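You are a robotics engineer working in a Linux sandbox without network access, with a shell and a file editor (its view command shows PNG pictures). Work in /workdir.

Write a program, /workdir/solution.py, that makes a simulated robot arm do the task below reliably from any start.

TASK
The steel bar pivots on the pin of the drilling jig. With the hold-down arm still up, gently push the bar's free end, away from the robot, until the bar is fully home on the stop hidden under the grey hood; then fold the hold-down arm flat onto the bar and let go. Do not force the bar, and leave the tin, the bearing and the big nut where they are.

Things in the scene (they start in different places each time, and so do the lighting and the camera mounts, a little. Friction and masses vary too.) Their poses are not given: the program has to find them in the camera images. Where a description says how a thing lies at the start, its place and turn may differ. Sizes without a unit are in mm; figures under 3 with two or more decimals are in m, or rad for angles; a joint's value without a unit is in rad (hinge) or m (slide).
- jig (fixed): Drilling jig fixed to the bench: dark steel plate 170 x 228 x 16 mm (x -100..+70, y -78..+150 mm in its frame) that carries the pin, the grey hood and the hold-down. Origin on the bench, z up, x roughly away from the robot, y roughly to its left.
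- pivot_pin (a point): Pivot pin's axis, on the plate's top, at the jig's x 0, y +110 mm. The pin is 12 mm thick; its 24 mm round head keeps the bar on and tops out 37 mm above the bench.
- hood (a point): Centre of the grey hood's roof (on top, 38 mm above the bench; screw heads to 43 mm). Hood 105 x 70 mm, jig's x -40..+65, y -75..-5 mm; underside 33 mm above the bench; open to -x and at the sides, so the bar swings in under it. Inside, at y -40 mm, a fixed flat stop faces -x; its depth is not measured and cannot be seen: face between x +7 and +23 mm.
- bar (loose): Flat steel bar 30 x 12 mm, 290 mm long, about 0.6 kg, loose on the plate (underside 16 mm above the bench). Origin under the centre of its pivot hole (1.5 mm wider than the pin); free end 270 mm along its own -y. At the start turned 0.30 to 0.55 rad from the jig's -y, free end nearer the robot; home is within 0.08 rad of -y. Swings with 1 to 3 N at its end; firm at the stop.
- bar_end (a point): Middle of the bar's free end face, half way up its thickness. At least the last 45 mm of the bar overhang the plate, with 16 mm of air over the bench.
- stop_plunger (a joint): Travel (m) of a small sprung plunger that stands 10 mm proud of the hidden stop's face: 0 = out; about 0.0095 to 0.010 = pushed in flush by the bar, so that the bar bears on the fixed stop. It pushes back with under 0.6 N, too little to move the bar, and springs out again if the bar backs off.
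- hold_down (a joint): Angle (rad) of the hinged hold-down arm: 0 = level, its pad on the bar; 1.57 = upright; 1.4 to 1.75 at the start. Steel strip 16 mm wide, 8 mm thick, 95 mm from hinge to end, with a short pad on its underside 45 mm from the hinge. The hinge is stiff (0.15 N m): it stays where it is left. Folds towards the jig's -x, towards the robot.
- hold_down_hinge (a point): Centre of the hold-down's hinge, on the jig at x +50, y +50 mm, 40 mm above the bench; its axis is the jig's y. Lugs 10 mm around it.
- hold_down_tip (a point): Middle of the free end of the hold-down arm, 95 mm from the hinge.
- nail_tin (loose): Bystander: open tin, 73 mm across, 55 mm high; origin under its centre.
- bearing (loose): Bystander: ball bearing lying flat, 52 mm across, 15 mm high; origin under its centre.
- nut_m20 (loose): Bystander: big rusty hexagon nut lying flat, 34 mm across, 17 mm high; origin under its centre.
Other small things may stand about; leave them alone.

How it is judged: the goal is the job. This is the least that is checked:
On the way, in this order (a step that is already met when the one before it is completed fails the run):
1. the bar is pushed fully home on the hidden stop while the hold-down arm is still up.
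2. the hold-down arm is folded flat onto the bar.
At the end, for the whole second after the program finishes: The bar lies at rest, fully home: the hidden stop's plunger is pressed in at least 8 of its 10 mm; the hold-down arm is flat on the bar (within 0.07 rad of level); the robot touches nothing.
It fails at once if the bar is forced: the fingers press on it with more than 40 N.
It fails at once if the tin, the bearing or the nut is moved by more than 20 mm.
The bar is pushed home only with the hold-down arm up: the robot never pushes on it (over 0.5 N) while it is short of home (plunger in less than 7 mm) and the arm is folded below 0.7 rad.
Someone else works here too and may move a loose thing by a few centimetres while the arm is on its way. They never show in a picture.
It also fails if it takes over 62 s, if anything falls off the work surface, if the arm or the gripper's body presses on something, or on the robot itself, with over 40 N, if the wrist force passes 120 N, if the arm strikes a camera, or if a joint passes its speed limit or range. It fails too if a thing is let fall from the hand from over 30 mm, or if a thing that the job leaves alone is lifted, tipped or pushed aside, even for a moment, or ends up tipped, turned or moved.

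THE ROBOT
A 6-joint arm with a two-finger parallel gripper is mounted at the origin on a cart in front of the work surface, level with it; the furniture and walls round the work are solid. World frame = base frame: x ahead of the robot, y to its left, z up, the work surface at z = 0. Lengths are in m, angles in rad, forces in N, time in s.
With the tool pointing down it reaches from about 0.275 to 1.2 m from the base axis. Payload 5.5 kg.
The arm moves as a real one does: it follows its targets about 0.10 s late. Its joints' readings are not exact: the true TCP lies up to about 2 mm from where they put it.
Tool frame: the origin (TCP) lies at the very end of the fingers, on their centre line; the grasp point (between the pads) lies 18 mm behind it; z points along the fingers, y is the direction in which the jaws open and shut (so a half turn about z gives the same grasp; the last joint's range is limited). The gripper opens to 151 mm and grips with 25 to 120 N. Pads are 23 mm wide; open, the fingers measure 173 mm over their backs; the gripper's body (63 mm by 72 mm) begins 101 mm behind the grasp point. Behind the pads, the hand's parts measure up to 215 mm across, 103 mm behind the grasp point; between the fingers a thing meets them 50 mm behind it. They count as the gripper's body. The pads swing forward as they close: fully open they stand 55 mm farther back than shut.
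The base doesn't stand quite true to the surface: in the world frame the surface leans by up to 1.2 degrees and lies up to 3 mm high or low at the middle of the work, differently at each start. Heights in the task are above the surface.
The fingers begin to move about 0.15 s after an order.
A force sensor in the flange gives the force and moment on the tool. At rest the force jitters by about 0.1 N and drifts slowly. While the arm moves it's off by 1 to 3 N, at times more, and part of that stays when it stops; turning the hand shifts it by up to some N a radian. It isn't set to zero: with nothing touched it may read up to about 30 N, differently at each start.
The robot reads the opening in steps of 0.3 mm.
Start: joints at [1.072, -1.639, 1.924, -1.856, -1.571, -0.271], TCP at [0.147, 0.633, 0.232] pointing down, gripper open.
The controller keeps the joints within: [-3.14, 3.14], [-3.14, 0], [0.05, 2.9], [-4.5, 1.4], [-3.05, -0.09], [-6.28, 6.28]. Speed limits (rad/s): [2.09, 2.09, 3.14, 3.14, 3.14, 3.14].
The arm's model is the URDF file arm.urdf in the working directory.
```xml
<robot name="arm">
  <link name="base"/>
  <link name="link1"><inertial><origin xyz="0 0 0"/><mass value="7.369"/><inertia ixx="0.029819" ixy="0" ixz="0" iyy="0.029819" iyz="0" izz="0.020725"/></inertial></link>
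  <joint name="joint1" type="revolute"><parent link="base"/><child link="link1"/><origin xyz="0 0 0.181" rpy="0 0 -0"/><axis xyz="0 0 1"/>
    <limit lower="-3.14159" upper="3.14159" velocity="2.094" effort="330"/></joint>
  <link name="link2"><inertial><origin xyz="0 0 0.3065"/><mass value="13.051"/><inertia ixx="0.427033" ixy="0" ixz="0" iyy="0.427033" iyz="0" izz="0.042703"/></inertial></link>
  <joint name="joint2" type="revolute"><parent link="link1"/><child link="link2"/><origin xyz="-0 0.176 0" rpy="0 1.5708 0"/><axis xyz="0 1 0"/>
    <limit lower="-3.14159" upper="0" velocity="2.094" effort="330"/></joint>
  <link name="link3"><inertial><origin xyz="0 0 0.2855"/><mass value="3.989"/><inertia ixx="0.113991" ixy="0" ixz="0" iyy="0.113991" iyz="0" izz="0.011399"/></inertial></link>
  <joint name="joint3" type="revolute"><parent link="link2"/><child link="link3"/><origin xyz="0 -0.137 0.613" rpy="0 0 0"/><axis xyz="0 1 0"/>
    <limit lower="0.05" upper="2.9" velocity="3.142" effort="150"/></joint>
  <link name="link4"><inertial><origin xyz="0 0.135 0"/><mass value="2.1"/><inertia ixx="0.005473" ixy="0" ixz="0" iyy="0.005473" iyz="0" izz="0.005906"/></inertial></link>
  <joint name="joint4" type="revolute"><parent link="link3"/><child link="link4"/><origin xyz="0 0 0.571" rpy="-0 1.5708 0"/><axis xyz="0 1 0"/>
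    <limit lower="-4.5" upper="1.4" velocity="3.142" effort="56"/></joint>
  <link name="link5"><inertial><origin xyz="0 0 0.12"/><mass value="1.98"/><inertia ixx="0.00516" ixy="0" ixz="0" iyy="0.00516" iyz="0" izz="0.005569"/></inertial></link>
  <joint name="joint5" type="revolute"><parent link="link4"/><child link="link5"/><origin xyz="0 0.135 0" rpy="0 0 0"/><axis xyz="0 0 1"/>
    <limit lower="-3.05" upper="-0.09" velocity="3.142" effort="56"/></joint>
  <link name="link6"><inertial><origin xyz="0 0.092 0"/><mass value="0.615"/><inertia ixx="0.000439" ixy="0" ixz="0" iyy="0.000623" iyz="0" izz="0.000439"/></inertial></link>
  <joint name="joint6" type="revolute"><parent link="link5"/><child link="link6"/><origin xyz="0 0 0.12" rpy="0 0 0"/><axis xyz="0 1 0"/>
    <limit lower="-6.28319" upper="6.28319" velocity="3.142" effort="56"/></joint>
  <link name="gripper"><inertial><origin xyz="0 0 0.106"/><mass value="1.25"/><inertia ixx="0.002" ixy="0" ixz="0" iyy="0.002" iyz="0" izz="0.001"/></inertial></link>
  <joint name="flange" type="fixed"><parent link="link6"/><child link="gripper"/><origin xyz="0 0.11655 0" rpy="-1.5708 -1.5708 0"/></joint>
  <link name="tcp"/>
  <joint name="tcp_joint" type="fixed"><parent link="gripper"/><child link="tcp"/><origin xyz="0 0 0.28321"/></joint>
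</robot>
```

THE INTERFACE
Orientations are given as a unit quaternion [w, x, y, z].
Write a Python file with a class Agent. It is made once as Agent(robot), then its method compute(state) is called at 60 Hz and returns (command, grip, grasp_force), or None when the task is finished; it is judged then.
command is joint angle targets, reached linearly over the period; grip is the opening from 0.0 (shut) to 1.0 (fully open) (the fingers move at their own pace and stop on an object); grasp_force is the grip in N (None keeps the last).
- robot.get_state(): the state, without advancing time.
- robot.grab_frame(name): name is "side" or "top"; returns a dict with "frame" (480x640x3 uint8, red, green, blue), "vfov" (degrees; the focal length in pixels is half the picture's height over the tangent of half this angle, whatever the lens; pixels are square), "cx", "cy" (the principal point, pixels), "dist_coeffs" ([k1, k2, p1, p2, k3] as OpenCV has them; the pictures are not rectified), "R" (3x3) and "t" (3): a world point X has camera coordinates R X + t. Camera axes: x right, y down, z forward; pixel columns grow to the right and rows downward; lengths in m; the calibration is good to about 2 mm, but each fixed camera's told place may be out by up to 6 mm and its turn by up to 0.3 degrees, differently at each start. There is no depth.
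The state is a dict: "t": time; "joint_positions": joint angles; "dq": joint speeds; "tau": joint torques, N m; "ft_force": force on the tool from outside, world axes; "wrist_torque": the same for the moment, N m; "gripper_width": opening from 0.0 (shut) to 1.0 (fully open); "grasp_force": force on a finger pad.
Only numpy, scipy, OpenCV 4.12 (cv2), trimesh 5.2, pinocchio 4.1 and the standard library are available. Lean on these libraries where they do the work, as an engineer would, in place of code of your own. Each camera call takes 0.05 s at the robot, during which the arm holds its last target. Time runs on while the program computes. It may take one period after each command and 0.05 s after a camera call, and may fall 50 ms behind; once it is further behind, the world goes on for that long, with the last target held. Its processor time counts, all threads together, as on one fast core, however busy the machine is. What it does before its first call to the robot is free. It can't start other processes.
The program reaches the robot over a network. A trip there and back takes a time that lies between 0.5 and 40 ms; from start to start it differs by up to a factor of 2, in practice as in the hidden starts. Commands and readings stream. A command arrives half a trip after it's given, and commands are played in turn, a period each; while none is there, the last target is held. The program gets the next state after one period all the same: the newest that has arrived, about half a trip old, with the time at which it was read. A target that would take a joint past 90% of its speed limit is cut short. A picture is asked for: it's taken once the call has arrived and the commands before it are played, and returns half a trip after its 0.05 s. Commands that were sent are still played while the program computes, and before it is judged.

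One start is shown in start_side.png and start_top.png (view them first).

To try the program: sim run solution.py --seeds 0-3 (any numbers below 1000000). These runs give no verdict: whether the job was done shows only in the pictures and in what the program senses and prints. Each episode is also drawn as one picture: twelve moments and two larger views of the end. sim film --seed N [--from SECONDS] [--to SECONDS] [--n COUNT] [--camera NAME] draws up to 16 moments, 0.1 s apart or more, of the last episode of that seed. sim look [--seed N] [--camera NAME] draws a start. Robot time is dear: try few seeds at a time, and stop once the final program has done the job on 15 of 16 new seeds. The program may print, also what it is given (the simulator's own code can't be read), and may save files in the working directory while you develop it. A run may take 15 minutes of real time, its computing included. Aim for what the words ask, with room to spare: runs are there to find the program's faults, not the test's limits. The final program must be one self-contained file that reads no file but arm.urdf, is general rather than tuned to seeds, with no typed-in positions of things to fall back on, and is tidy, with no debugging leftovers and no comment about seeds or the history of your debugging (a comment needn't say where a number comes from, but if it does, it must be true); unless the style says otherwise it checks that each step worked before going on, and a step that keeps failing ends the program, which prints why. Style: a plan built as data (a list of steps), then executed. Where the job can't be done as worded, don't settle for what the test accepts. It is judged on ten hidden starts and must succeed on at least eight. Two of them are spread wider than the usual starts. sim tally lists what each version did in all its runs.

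View /workdir/start_side.png

View /workdir/start_top.png

```bash
cd /workdir; ls -la; sim --help; sim run --help; sim look --help; sim film --help; nproc; python3 -V
```

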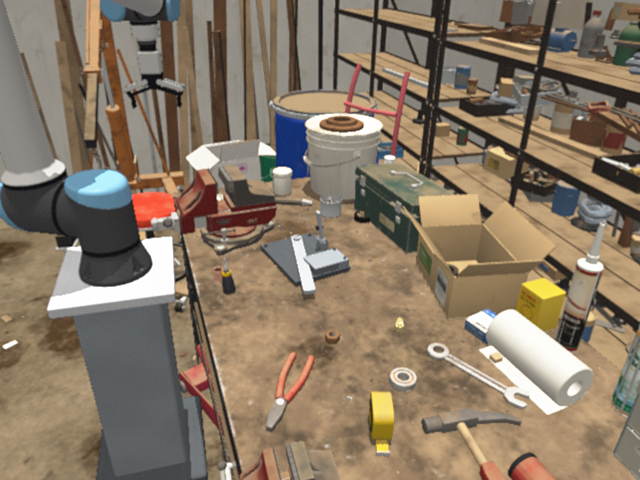

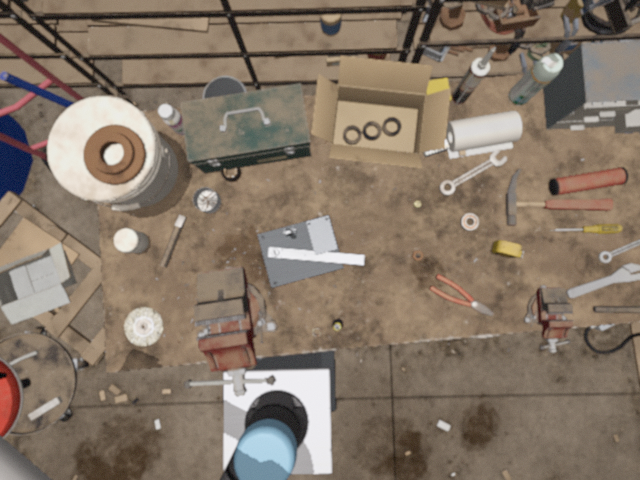

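```text
total 1000
drwxr-xr-x  3 agent agent   4096 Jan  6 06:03 .
drwxr-xr-x 23 root  root    4096 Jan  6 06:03 ..
-rw-r--r--  1 agent agent   2863 Jan  1  1970 arm.urdf
drwxr-xr-x  2 agent agent   4096 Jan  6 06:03 pics
-rw-r--r--  1 agent agent 505576 Jan  1  1970 start_side.png
-rw-r--r--  1 agent agent 495911 Jan  1  1970 start_top.png
usage: sim [-h] {run,look,film,tally} ...

positional arguments:
  {run,look,film,tally}

options:
  -h, --help            show this help message and exit
usage: sim run [-h] [--seeds SEEDS] [--film] program

positional arguments:
  program

options:
  -h, --help     show this help message and exit
  --seeds SEEDS
  --film
usage: sim look [-h] [--seed SEED] [--camera CAMERA]

options:
  -h, --help       show this help message and exit
  --seed SEED
  --camera CAMERA
usage: sim film [-h] [--seed SEED] [--from START] [--to STOP] [--n N]
                [--camera CAMERA]

options:
  -h, --help       show this help message and exit
  --seed SEED
  --from START
  --to STOP
  --n N
  --camera CAMERA
4
Python 3.13.15
```

```bash
cd /workdir; for s in 0 1 2 3; do sim look --seed $s; done; ls pics; sim tally
```

```text
picture: /workdir/pics/look_1.png
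picture: /workdir/pics/look_2.png
picture: /workdir/pics/look_3.png
picture: /workdir/pics/look_4.png
look_1.png
look_2.png
look_3.png
look_4.png
no runs yet
```

View /workdir/pics/look_1.png

View /workdir/pics/look_2.png

View /workdir/pics/look_3.png

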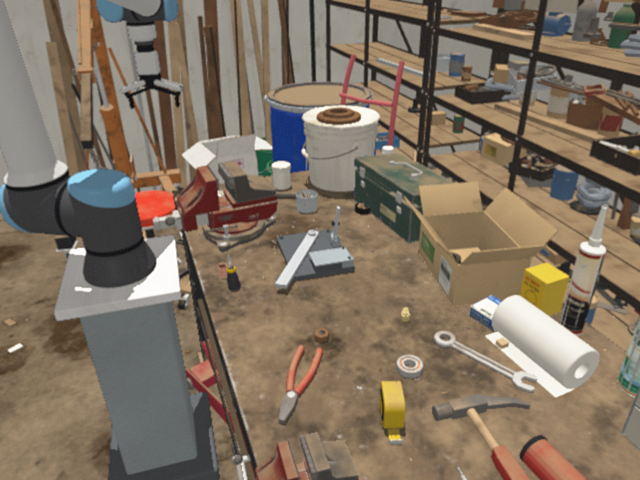

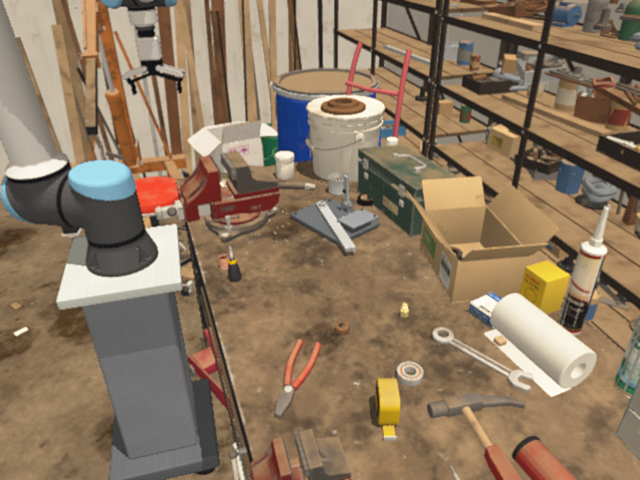

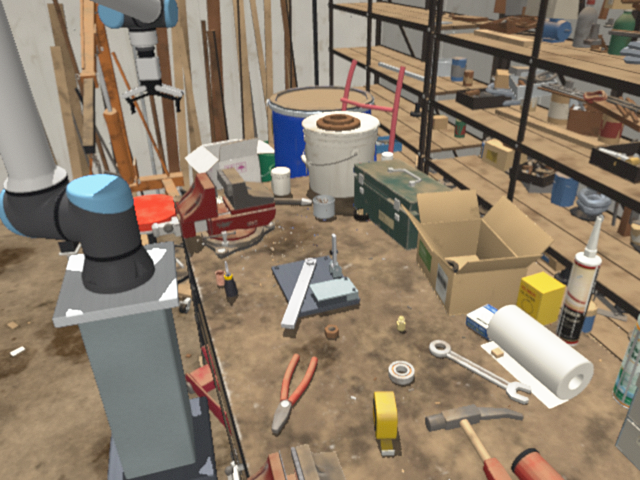

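```bash
cd /workdir; mkdir -p dev/data; cat > dev/capture.py <<'E'
import pickle, glob, numpy as np
class Agent:
    def __init__(s, robot): s.r=robot
    def compute(s, st):
        d={n:[s.r.grab_frame(n) for _ in range(2)] for n in ("top","side")}
        d['state']=st
        k=len(glob.glob('/workdir/dev/data/c*.pkl'))
        key=int(abs(d['top'][0]['t'][0])*1e7)%100000
        pickle.dump(d,open(f'/workdir/dev/data/c{k:02d}_{key}.pkl','wb'))
        print(k,key,st)
        for n in ("top","side"):
            f=d[n][0]; print(n,{a:b for a,b in f.items() if a!='frame'}, -np.array(f['R']).T@f['t'])
        return None
E
time sim run dev/capture.py --seeds 0-1; ls dev/data pics
```

```text
seed 0: ran (1.56 s)
  peaks (forces smoothed over 0.04 s; joint_speed as a share of its limit): {'wrist_N': 0.04, 'joint_speed': 0.0}
  printed:
    1 40957 {'t': 0.0, 'joint_positions': array([ 1.0719907 , -1.63870495,  1.92421735, -1.85629652, -1.57080009,
           -0.27102407]), 'dq': array([ 0.00158383, -0.0007878 , -0.00264087, -0.00152033, -0.00231361,
           -0.00018773]), 'tau': array([ 8.23955040e-02, -4.08789049e+01, -4.70636370e+01, -4.51039335e+00,
           -2.15995005e-02,  1.82732444e-03]), 'ft_force': array([  8.1259579 ,  15.77400866, -26.43140973]), 'wrist_torque': array([ 0.41152907, -0.49885521, -0.17038106]), 'grasp_force': 0.0, 'gripper_width': 1.0005039787798409}
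    top {'vfov': 55.4920270263432, 'cx': 329.13036450422993, 'cy': 237.53861923505684, 'dist_coeffs': array([0.03157828, 0.        , 0.        , 0.        , 0.        ]), 'R': array([[ 0.00268591, -0.99995037, -0.00959393],
           [-0.99843578, -0.00214581, -0.0558693 ],
           [ 0.05584595,  0.00972898, -0.998392  ]]), 't': array([-0.17409578,  0.53400908,  1.39364845])} [ 0.45581176 -0.18650004  1.41957191]
    side {'vfov': 50.24686689957695, 'cx': 319.54812987625405, 'cy': 238.9401625572791, 'dist_coeffs': array([-0.00590566,  0.        ,  0.        ,  0.        ,  0.        ]), 'R': array([[ 0.95805357, -0.28552513, -0.02467291],
           [-0.15598158, -0.44727967, -0.8806876 ],
           [ 0.24042275,  0.84759442, -0.47305455]]), 't': array([-0.54427656,  0.08531857,  1.40640278])} [ 0.19662301 -1.30930251  0.72701535]
seed 1: ran (1.58 s)
  peaks (forces smoothed over 0.04 s; joint_speed as a share of its limit): {'wrist_N': 0.03, 'joint_speed': 0.0}
  printed:
    0 10618 {'t': 0.0, 'joint_positions': array([ 1.0720018 , -1.63869461,  1.92420191, -1.85630768, -1.57079696,
           -0.27099449]), 'dq': array([-8.41894692e-05,  3.66674518e-04, -2.27175774e-03, -1.33286195e-04,
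            3.58986988e-03,  2.37783622e-03]), 'tau': array([-8.86435174e-01, -3.93374531e+01, -4.73461848e+01, -4.56652339e+00,
           -4.32818671e-02,  4.36258155e-03]), 'ft_force': array([  2.39208721, -14.92665566,  -6.81269705]), 'wrist_torque': array([-0.16654959,  0.0497842 , -0.15612176]), 'grasp_force': 0.0, 'gripper_width': 1.0005039787798409}
    top {'vfov': 55.4920270263432, 'cx': 329.13036450422993, 'cy': 237.53861923505684, 'dist_coeffs': array([0.03157828, 0.        , 0.        , 0.        , 0.        ]), 'R': array([[-0.01919906, -0.99978835,  0.00739215],
           [-0.99970225,  0.01908499, -0.01520437],
           [ 0.01506007, -0.00768185, -0.99985708]]), 't': array([-0.18106183,  0.50326395,  1.40421045])} [ 0.47849038 -0.17984135  1.41300001]
    side {'vfov': 50.24686689957695, 'cx': 319.54812987625405, 'cy': 238.9401625572791, 'dist_coeffs': array([-0.00590566,  0.        ,  0.        ,  0.        ,  0.        ]), 'R': array([[ 0.96242949, -0.27032741, -0.02554546],
           [-0.16070327, -0.49124472, -0.85606838],
           [ 0.21886968,  0.8280107 , -0.51623091]]), 't': array([-0.5486771 ,  0.05574355,  1.41830779])} [ 0.22659662 -1.29531275  0.76587841]
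2 run
dev/data:
c00_10618.pkl
c01_40957.pkl

pics:
look_1.png
look_2.png
look_3.png
look_4.png

real	0m15.989s
user	0m0.058s
sys	0m0.030s
```

```bash
cd /workdir; sed -i '/print(/d;/for n in ("top","side"):$/d' dev/capture.py; sed -i "s/        k=len/        k=len/" dev/capture.py; cat dev/capture.py; sim run dev/capture.py --seeds 2-11 | grep -v peaks; ls dev/data
cat > dev/crops.py <<'E'
import pickle,glob,cv2,numpy as np
fs=sorted(glob.glob('/workdir/dev/data/c*.pkl'))
for name,box in (('top',(220,150,440,320)),('side',(230,170,430,340))):
    ims=[]
    for f in fs:
        d=pickle.load(open(f,'rb')); im=d[name][0]['frame'][box[1]:box[3],box[0]:box[2],::-1]
        ims.append(cv2.resize(im,None,fx=2.2,fy=2.2,interpolation=cv2.INTER_CUBIC))
    cv2.imwrite(f'/workdir/dev/{name}.png',np.vstack([np.hstack(ims[i:i+4]) for i in range(0,12,4)]))
E
python3 dev/crops.py
```

View /workdir/dev/top.png

View /workdir/dev/side.png

```text
import pickle, glob, numpy as np
class Agent:
    def __init__(s, robot): s.r=robot
    def compute(s, st):
        d={n:[s.r.grab_frame(n) for _ in range(2)] for n in ("top","side")}
        d['state']=st
        k=len(glob.glob('/workdir/dev/data/c*.pkl'))
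        key=int(abs(d['top'][0]['t'][0])*1e7)%100000
        pickle.dump(d,open(f'/workdir/dev/data/c{k:02d}_{key}.pkl','wb'))
        return None
seed 2: ran (1.57 s)
seed 3: ran (1.57 s)
seed 4: ran (1.57 s)
seed 5: ran (1.58 s)
seed 6: ran (1.59 s)
seed 7: ran (1.57 s)
seed 8: ran (1.56 s)
seed 9: ran (1.58 s)
seed 10: ran (1.56 s)
seed 11: ran (1.57 s)
10 run
c00_10618.pkl
c01_40957.pkl
c02_94398.pkl
c03_94502.pkl
c04_81241.pkl
c05_74414.pkl
c06_74213.pkl
c07_29601.pkl
c08_19502.pkl
c09_35906.pkl
c10_17668.pkl
c11_86558.pkl
```

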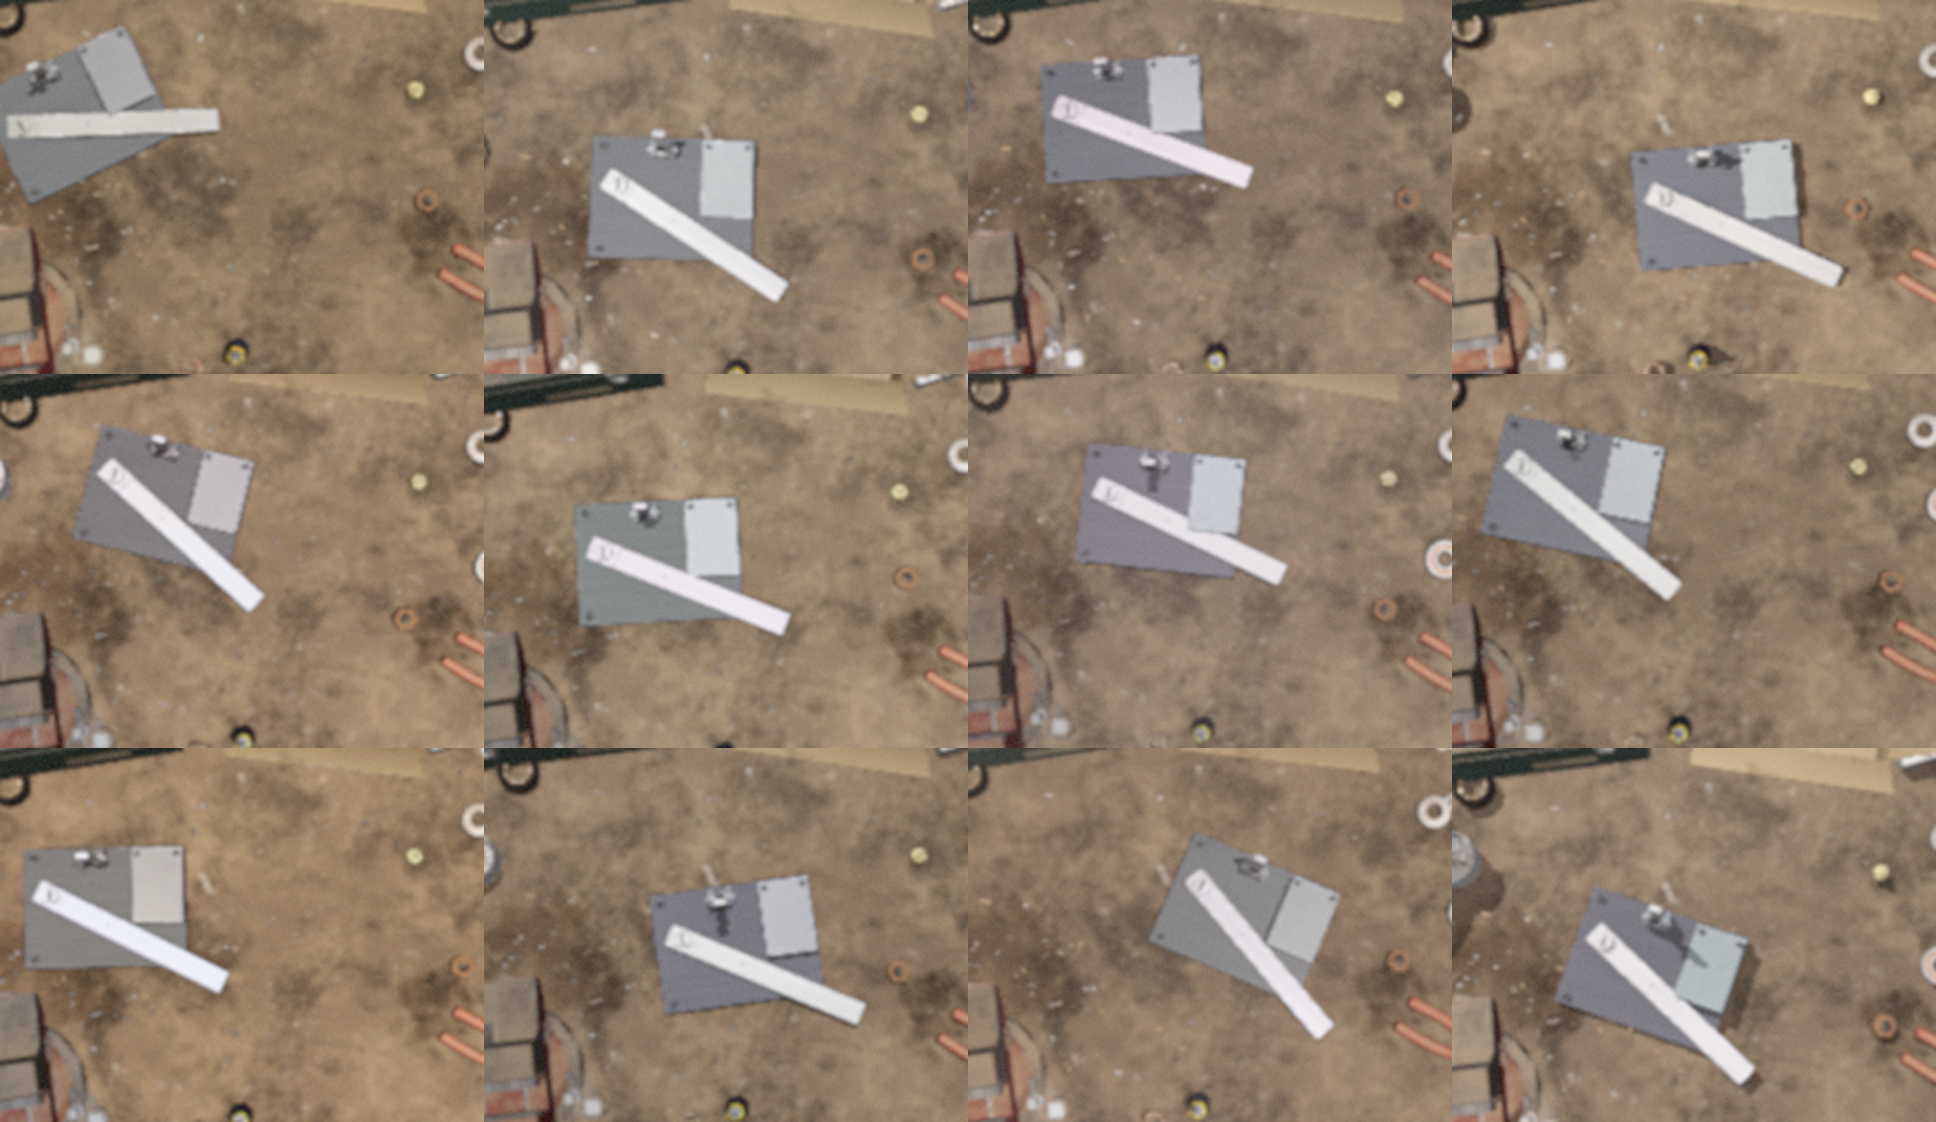

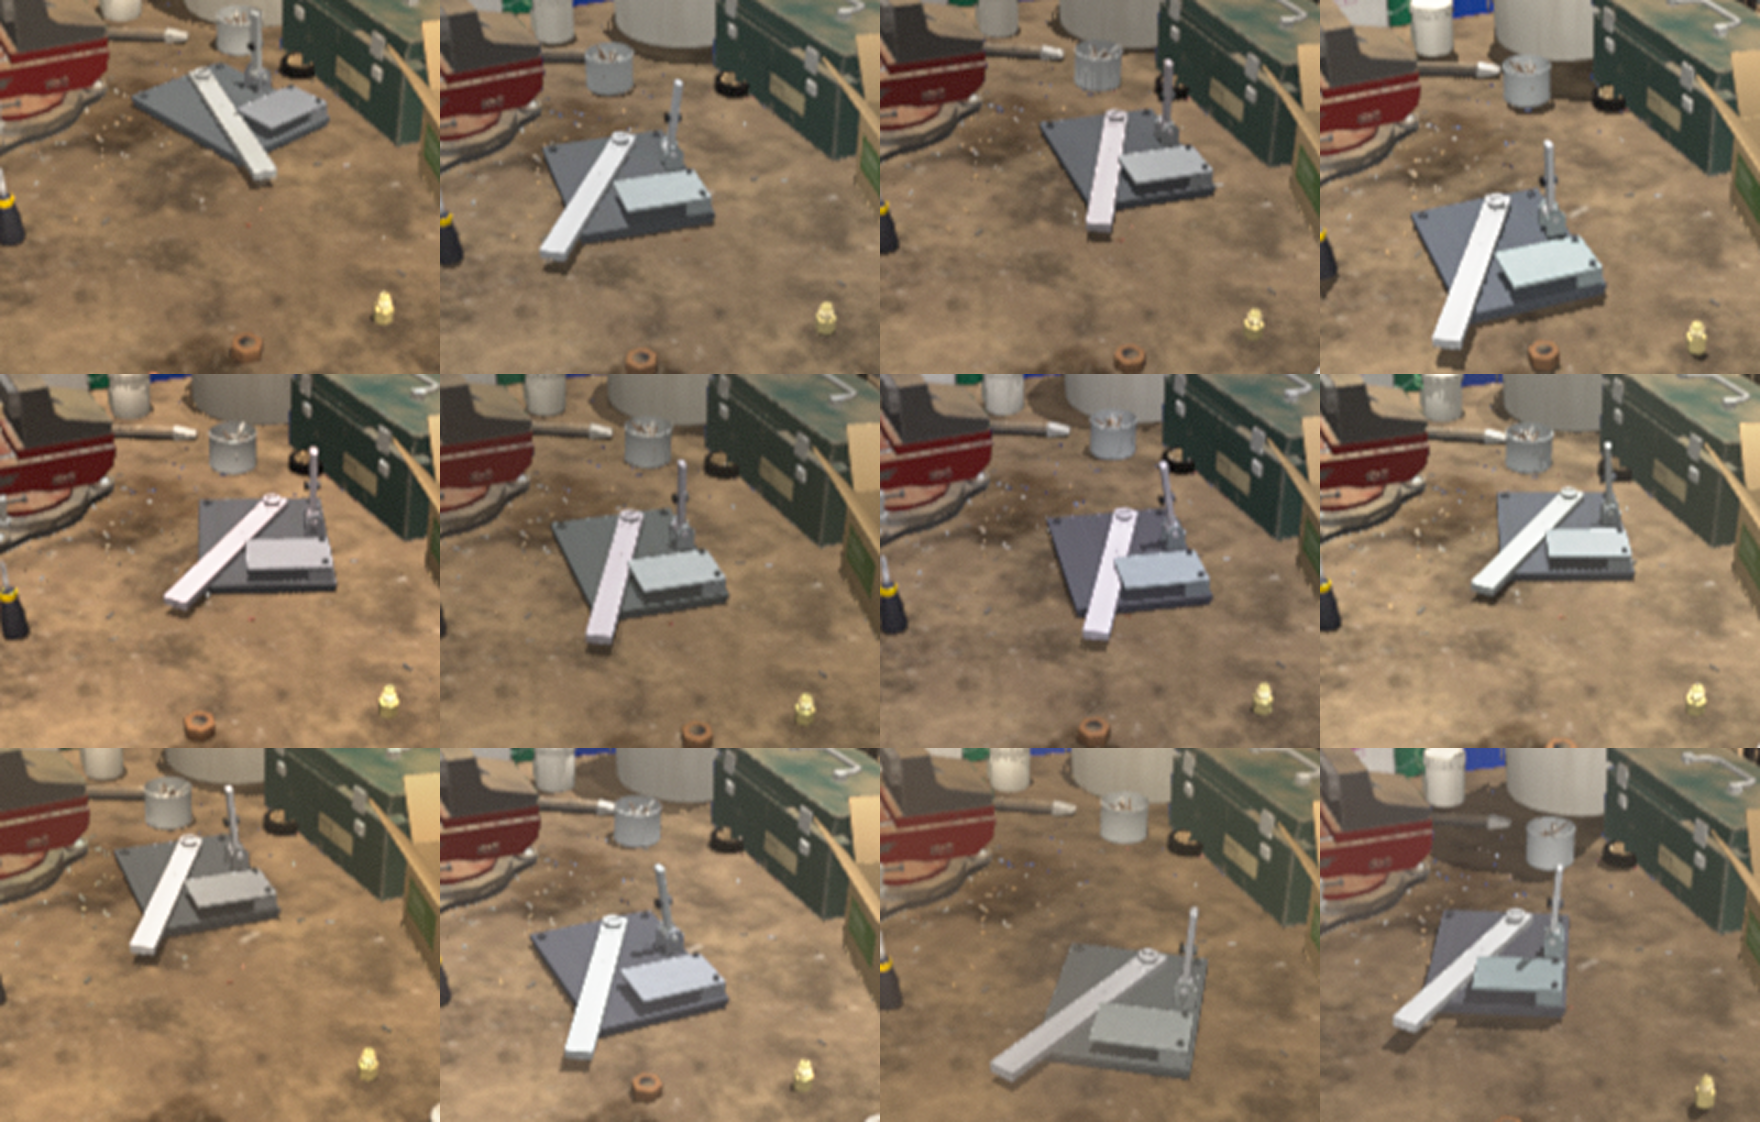

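```bash
cd /workdir; cat > dev/vis.py <<'E'
import cv2
import numpy as np
from scipy import ndimage, optimize

PLATE = (-0.100, 0.070, -0.078, 0.150)
PLATE_TOP = 0.016
HOOD = (-0.040, 0.065, -0.075, -0.005)
HOOD_TOP = 0.038
PIN = np.array([0.0, 0.110])
BAR = (-0.015, 0.015, -0.270, 0.020)
BAR_TOP = 0.028
SEARCH_AREA = (0.15, 1.05, -0.60, 0.50)

def rot2(a):
    return np.array([[np.cos(a), -np.sin(a)], [np.sin(a), np.cos(a)]])

def from_jig(pose, xy):
    return np.asarray(xy) @ rot2(pose[2]).T + pose[:2]

def to_jig(pose, xy):
    return (np.asarray(xy) - pose[:2]) @ rot2(pose[2])

def from_bar(swing, xy):
    return np.asarray(xy) @ rot2(-swing).T + PIN

def to_bar(swing, xy):
    return (np.asarray(xy) - PIN) @ rot2(-swing)

def inside(rect, xy, margin=0.0):
    x, y = xy[..., 0], xy[..., 1]
    return (x > rect[0] - margin) & (x < rect[1] + margin) & (y > rect[2] - margin) & (y < rect[3] + margin)

def grid(rect, step):
    return np.stack(np.meshgrid(np.arange(rect[0], rect[1], step), np.arange(rect[2], rect[3], step), indexing="ij"), -1)

def outline(rect, step=0.005):
    x0, x1, y0, y1 = rect
    xs, ys = np.arange(x0 + step, x1 - step / 2, step), np.arange(y0 + step, y1 - step / 2, step)
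    rows = [(x, y, 0, n) for y, n in ((y0, -1), (y1, 1)) for x in xs]
    rows += [(x, y, n, 0) for x, n in ((x0, -1), (x1, 1)) for y in ys]
    return np.hsplit(np.array(rows), 2)

class View:
    def __init__(self, shot):
        self.R, self.t = np.array(shot["R"], float), np.array(shot["t"], float)
        self.eye = -self.R.T @ self.t
        rgb = cv2.GaussianBlur(shot["frame"].astype(np.float32), (0, 0), 0.6) + 8.0
        f = rgb.shape[0] / 2 / np.tan(np.radians(shot["vfov"]) / 2)
        self.K = np.array([[f, 0, shot["cx"]], [0, f, shot["cy"]], [0, 0, 1]])
        self.dist = np.array(shot["dist_coeffs"], float)
        self.light = np.log(rgb.mean(2))
        self.grey = np.log(rgb[..., 2] / rgb[..., 0])
        self.rgb=rgb
    def pixels(self, xy, z):
        flat = xy.reshape(-1, 2)
        points = np.c_[flat, np.broadcast_to(z, len(flat))]
        return cv2.projectPoints(points, cv2.Rodrigues(self.R)[0], self.t, self.K, self.dist)[0][:, 0]
    def sample(self, image, xy, z):
        return ndimage.map_coordinates(image, self.pixels(xy, z).T[::-1], order=1, mode="nearest").reshape(xy.shape[:-1])
    def step(self, image, pose, points, normals, z, gap=0.003):
        inner, outer = self.sample(image, from_jig(pose, np.stack([points - gap * normals, points + gap * normals])), z)
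        return inner - outer
    def under_hood(self, pose, points, z):
        eye = to_jig(pose, self.eye[:2])
        share = (HOOD_TOP - z) / (self.eye[2] - z)
        return inside(HOOD, points + share * (eye - points), 0.005) | inside(HOOD, points, 0.005)

BAR_EDGE, HOOD_EDGE, PLATE_EDGE = outline(BAR), outline(HOOD), outline(PLATE)

def bar_contrast(view, pose, swing, seen=None):
    points, normals = from_bar(swing, BAR_EDGE[0]), BAR_EDGE[1] @ rot2(-swing).T
    if seen is None:
        seen = ~view.under_hood(pose, points, BAR_TOP)
    return np.tanh(view.step(view.light, pose, points[seen], normals[seen], BAR_TOP) / 0.8).mean()

def find_swing(view, pose):
    swings = np.arange(-0.15, 0.9, 0.01)
    best = swings[np.argmax([bar_contrast(view, pose, s) for s in swings])]
    seen = ~view.under_hood(pose, from_bar(best, BAR_EDGE[0]), BAR_TOP)
    fit = optimize.minimize_scalar(lambda s: -bar_contrast(view, pose, s, seen), bounds=(best - 0.015, best + 0.015), method="bounded", options={"xatol": 1e-4})
    return fit.x, -fit.fun

def match_jig(view):
    cell, half = 0.005, 0.19
    world = grid(SEARCH_AREA, cell)
    uv = view.pixels(world, BAR_TOP).reshape(world.shape).astype(np.float32)
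    grey, light = (cv2.remap(im, uv, None, cv2.INTER_LINEAR, borderMode=cv2.BORDER_REPLICATE) for im in (view.grey, view.light))
    patch = grid((-half, half + cell / 2) * 2, cell)
    best = (-np.inf, None)
    for yaw in np.arange(-1.0, 1.0, 0.05):
        xy = patch @ rot2(yaw)
        plate, hood = inside(PLATE, xy), inside(HOOD, xy)
        swing = np.arctan2(PIN[0] - xy[..., 0], PIN[1] - xy[..., 1])
        bare = plate & ~((swing > 0.1) & (swing < 0.75))
        score = 1.0
        for image, template, mask in ((grey, plate, inside(PLATE, xy, 0.03)), (light, hood, bare | hood)):
            score = score * np.nan_to_num(cv2.matchTemplate(image, template.astype(np.float32), cv2.TM_CCOEFF_NORMED, mask=mask.astype(np.float32)), posinf=0, neginf=0).clip(0, 1)
        i, j = np.unravel_index(score.argmax(), score.shape)
        if score[i, j] > best[0]:
            best = (score[i, j], np.r_[world[i, j] + half, yaw])
    return best

def refine_jig(view, pose, swing, plate_weight):
    seen = ~view.under_hood(pose, from_bar(swing, BAR_EDGE[0]), BAR_TOP)
    clear = ~inside(BAR, to_bar(swing, HOOD_EDGE[0]), 0.006)
    def cost(p):
        hood = np.tanh(view.step(view.light, p, HOOD_EDGE[0][clear], HOOD_EDGE[1][clear], HOOD_TOP) / 0.8).mean()
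        plate = np.tanh(view.step(view.grey, p, *PLATE_EDGE, PLATE_TOP) / 0.4).mean() if plate_weight else 0
        return -(bar_contrast(view, p, p[3], seen) + hood + plate_weight * plate)
    start = np.r_[pose, swing]
    simplex = np.vstack([start, start + np.diag([0.003, 0.003, 0.02, 0.02])])
    fit = optimize.minimize(cost, start, method="Nelder-Mead", options={"initial_simplex": simplex, "xatol": 2e-4, "fatol": 1e-4})
    return fit.x[:3], fit.x[3], -fit.fun

def align(view, pose, swing):
    points, normals = from_bar(swing, BAR_EDGE[0]), BAR_EDGE[1] @ rot2(-swing).T
    shifts = grid((-0.024, 0.025, -0.045, 0.046), 0.003).reshape(-1, 2)
    def score(shift):
        p = pose + np.r_[shift, 0]
        return bar_contrast(view, p, swing) + np.tanh(view.step(view.light, p, *HOOD_EDGE, HOOD_TOP) / 0.8).mean()
    return pose + np.r_[max(shifts, key=score), 0]
E
cat > dev/t1.py <<'E'
import pickle,glob,time,sys
from vis import *
np.set_printoptions(precision=4,suppress=True)
T=[];S=[]
def draw(v,shot,pose,sw):
    im=cv2.resize(shot['frame'][...,::-1],None,fx=4,fy=4,interpolation=cv2.INTER_CUBIC)
    for pts,z in ((PLATE_EDGE[0],PLATE_TOP),(HOOD_EDGE[0],HOOD_TOP),(from_bar(sw,BAR_EDGE[0]),BAR_TOP),(from_bar(0,BAR_EDGE[0])[::2],BAR_TOP)):
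        for u in v.pixels(from_jig(pose,pts),z): cv2.circle(im,tuple(((u+.5)*4-.5).round().astype(int)),1,(0,0,255),-1)
    c=(v.pixels(from_jig(pose,np.array([[0,-.02]])),.02)[0]*4).astype(int)
    return im[c[1]-190:c[1]+190,c[0]-250:c[0]+250]
for f in sorted(glob.glob('data/c*.pkl')):
    d=pickle.load(open(f,'rb')); t0=time.process_time()
    v=View(d['top'][0]); sc,p=match_jig(v); t1=time.process_time(); sw,c=find_swing(v,p); p2,sw2,c2=refine_jig(v,p,sw,1.)
    s=View(d['side'][0]); ps=align(s,p2,sw2); ps2,sws,cs=refine_jig(s,ps,sw2,0)
    print(f[5:8],'%.2f'%sc,p2,'%.3f %.2f'%(sw2,c2),'side',ps2-p2,'%.3f %.2f'%(sws-sw2,cs),'barc %.2f %.2f'%(find_swing(v,p2)[1],find_swing(s,ps2)[1]),'t %.2f %.2f'%(t1-t0,time.process_time()-t1))
    T.append(draw(v,d['top'][0],p2,sw2));S.append(draw(s,d['side'][0],ps2,sws))
for n,ims in (('top',T),('side',S)): cv2.imwrite(n+'.png',np.vstack([np.hstack(ims[i:i+4]) for i in range(0,12,4)]))
E
cd dev; python3 t1.py
```

View /workdir/dev/top.png

View /workdir/dev/side.png

```text
c00 0.64 [0.6434 0.0084 0.4349] 0.416 1.19 side [ 0.0038 -0.0245 -0.0185] -0.013 0.74 barc 0.39 0.48 t 1.10 1.08
c01 0.69 [ 0.5416 -0.1353 -0.0246] 0.552 1.16 side [-0.0069 -0.0009  0.0203] 0.009 0.86 barc 0.39 0.50 t 1.17 1.29
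c02 0.73 [ 0.6367 -0.1002  0.0515] 0.424 1.20 side [-0.0002 -0.0072 -0.0077] -0.004 0.91 barc 0.40 0.57 t 1.15 0.98
c03 0.69 [ 0.5186 -0.2526  0.0571] 0.515 1.26 side [-0.0034  0.0024  0.0177] 0.003 0.98 barc 0.38 0.58 t 1.09 0.97
c04 0.66 [ 0.6278 -0.1197 -0.265 ] 0.492 1.22 side [-0.003   0.002   0.0385] 0.023 0.80 barc 0.42 0.48 t 1.19 1.19
c05 0.75 [ 0.5668 -0.1385  0.0202] 0.430 1.28 side [ 0.0025 -0.0041  0.0122] 0.007 0.94 barc 0.41 0.56 t 1.14 1.08
c06 0.73 [ 0.606  -0.162  -0.0803] 0.342 1.14 side [0.0055 0.0069 0.004 ] 0.010 0.92 barc 0.39 0.59 t 1.14 1.04
c07 0.72 [ 0.6262 -0.0859 -0.2185] 0.484 1.25 side [-0.007   0.0035  0.0265] 0.014 0.77 barc 0.41 0.45 t 1.11 1.11
c08 0.65 [ 0.5967 -0.0424  0.0025] 0.489 1.31 side [ 0.0004 -0.0146 -0.0018] 0.005 0.87 barc 0.43 0.55 t 1.19 1.07
c09 0.66 [ 0.543  -0.2177  0.1499] 0.534 1.33 side [-0.0136 -0.002   0.0034] 0.001 0.90 barc 0.44 0.54 t 1.13 1.05
c10 0.64 [ 0.5476 -0.2985 -0.4309] 0.467 1.11 side [-0.0022  0.0043  0.0194] 0.024 0.58 barc 0.36 0.32 t 1.13 0.99
c11 0.63 [ 0.4995 -0.1653 -0.3209] 0.423 1.31 side [0.0079 0.0021 0.0146] 0.010 0.65 barc 0.42 0.39 t 1.08 0.98
```

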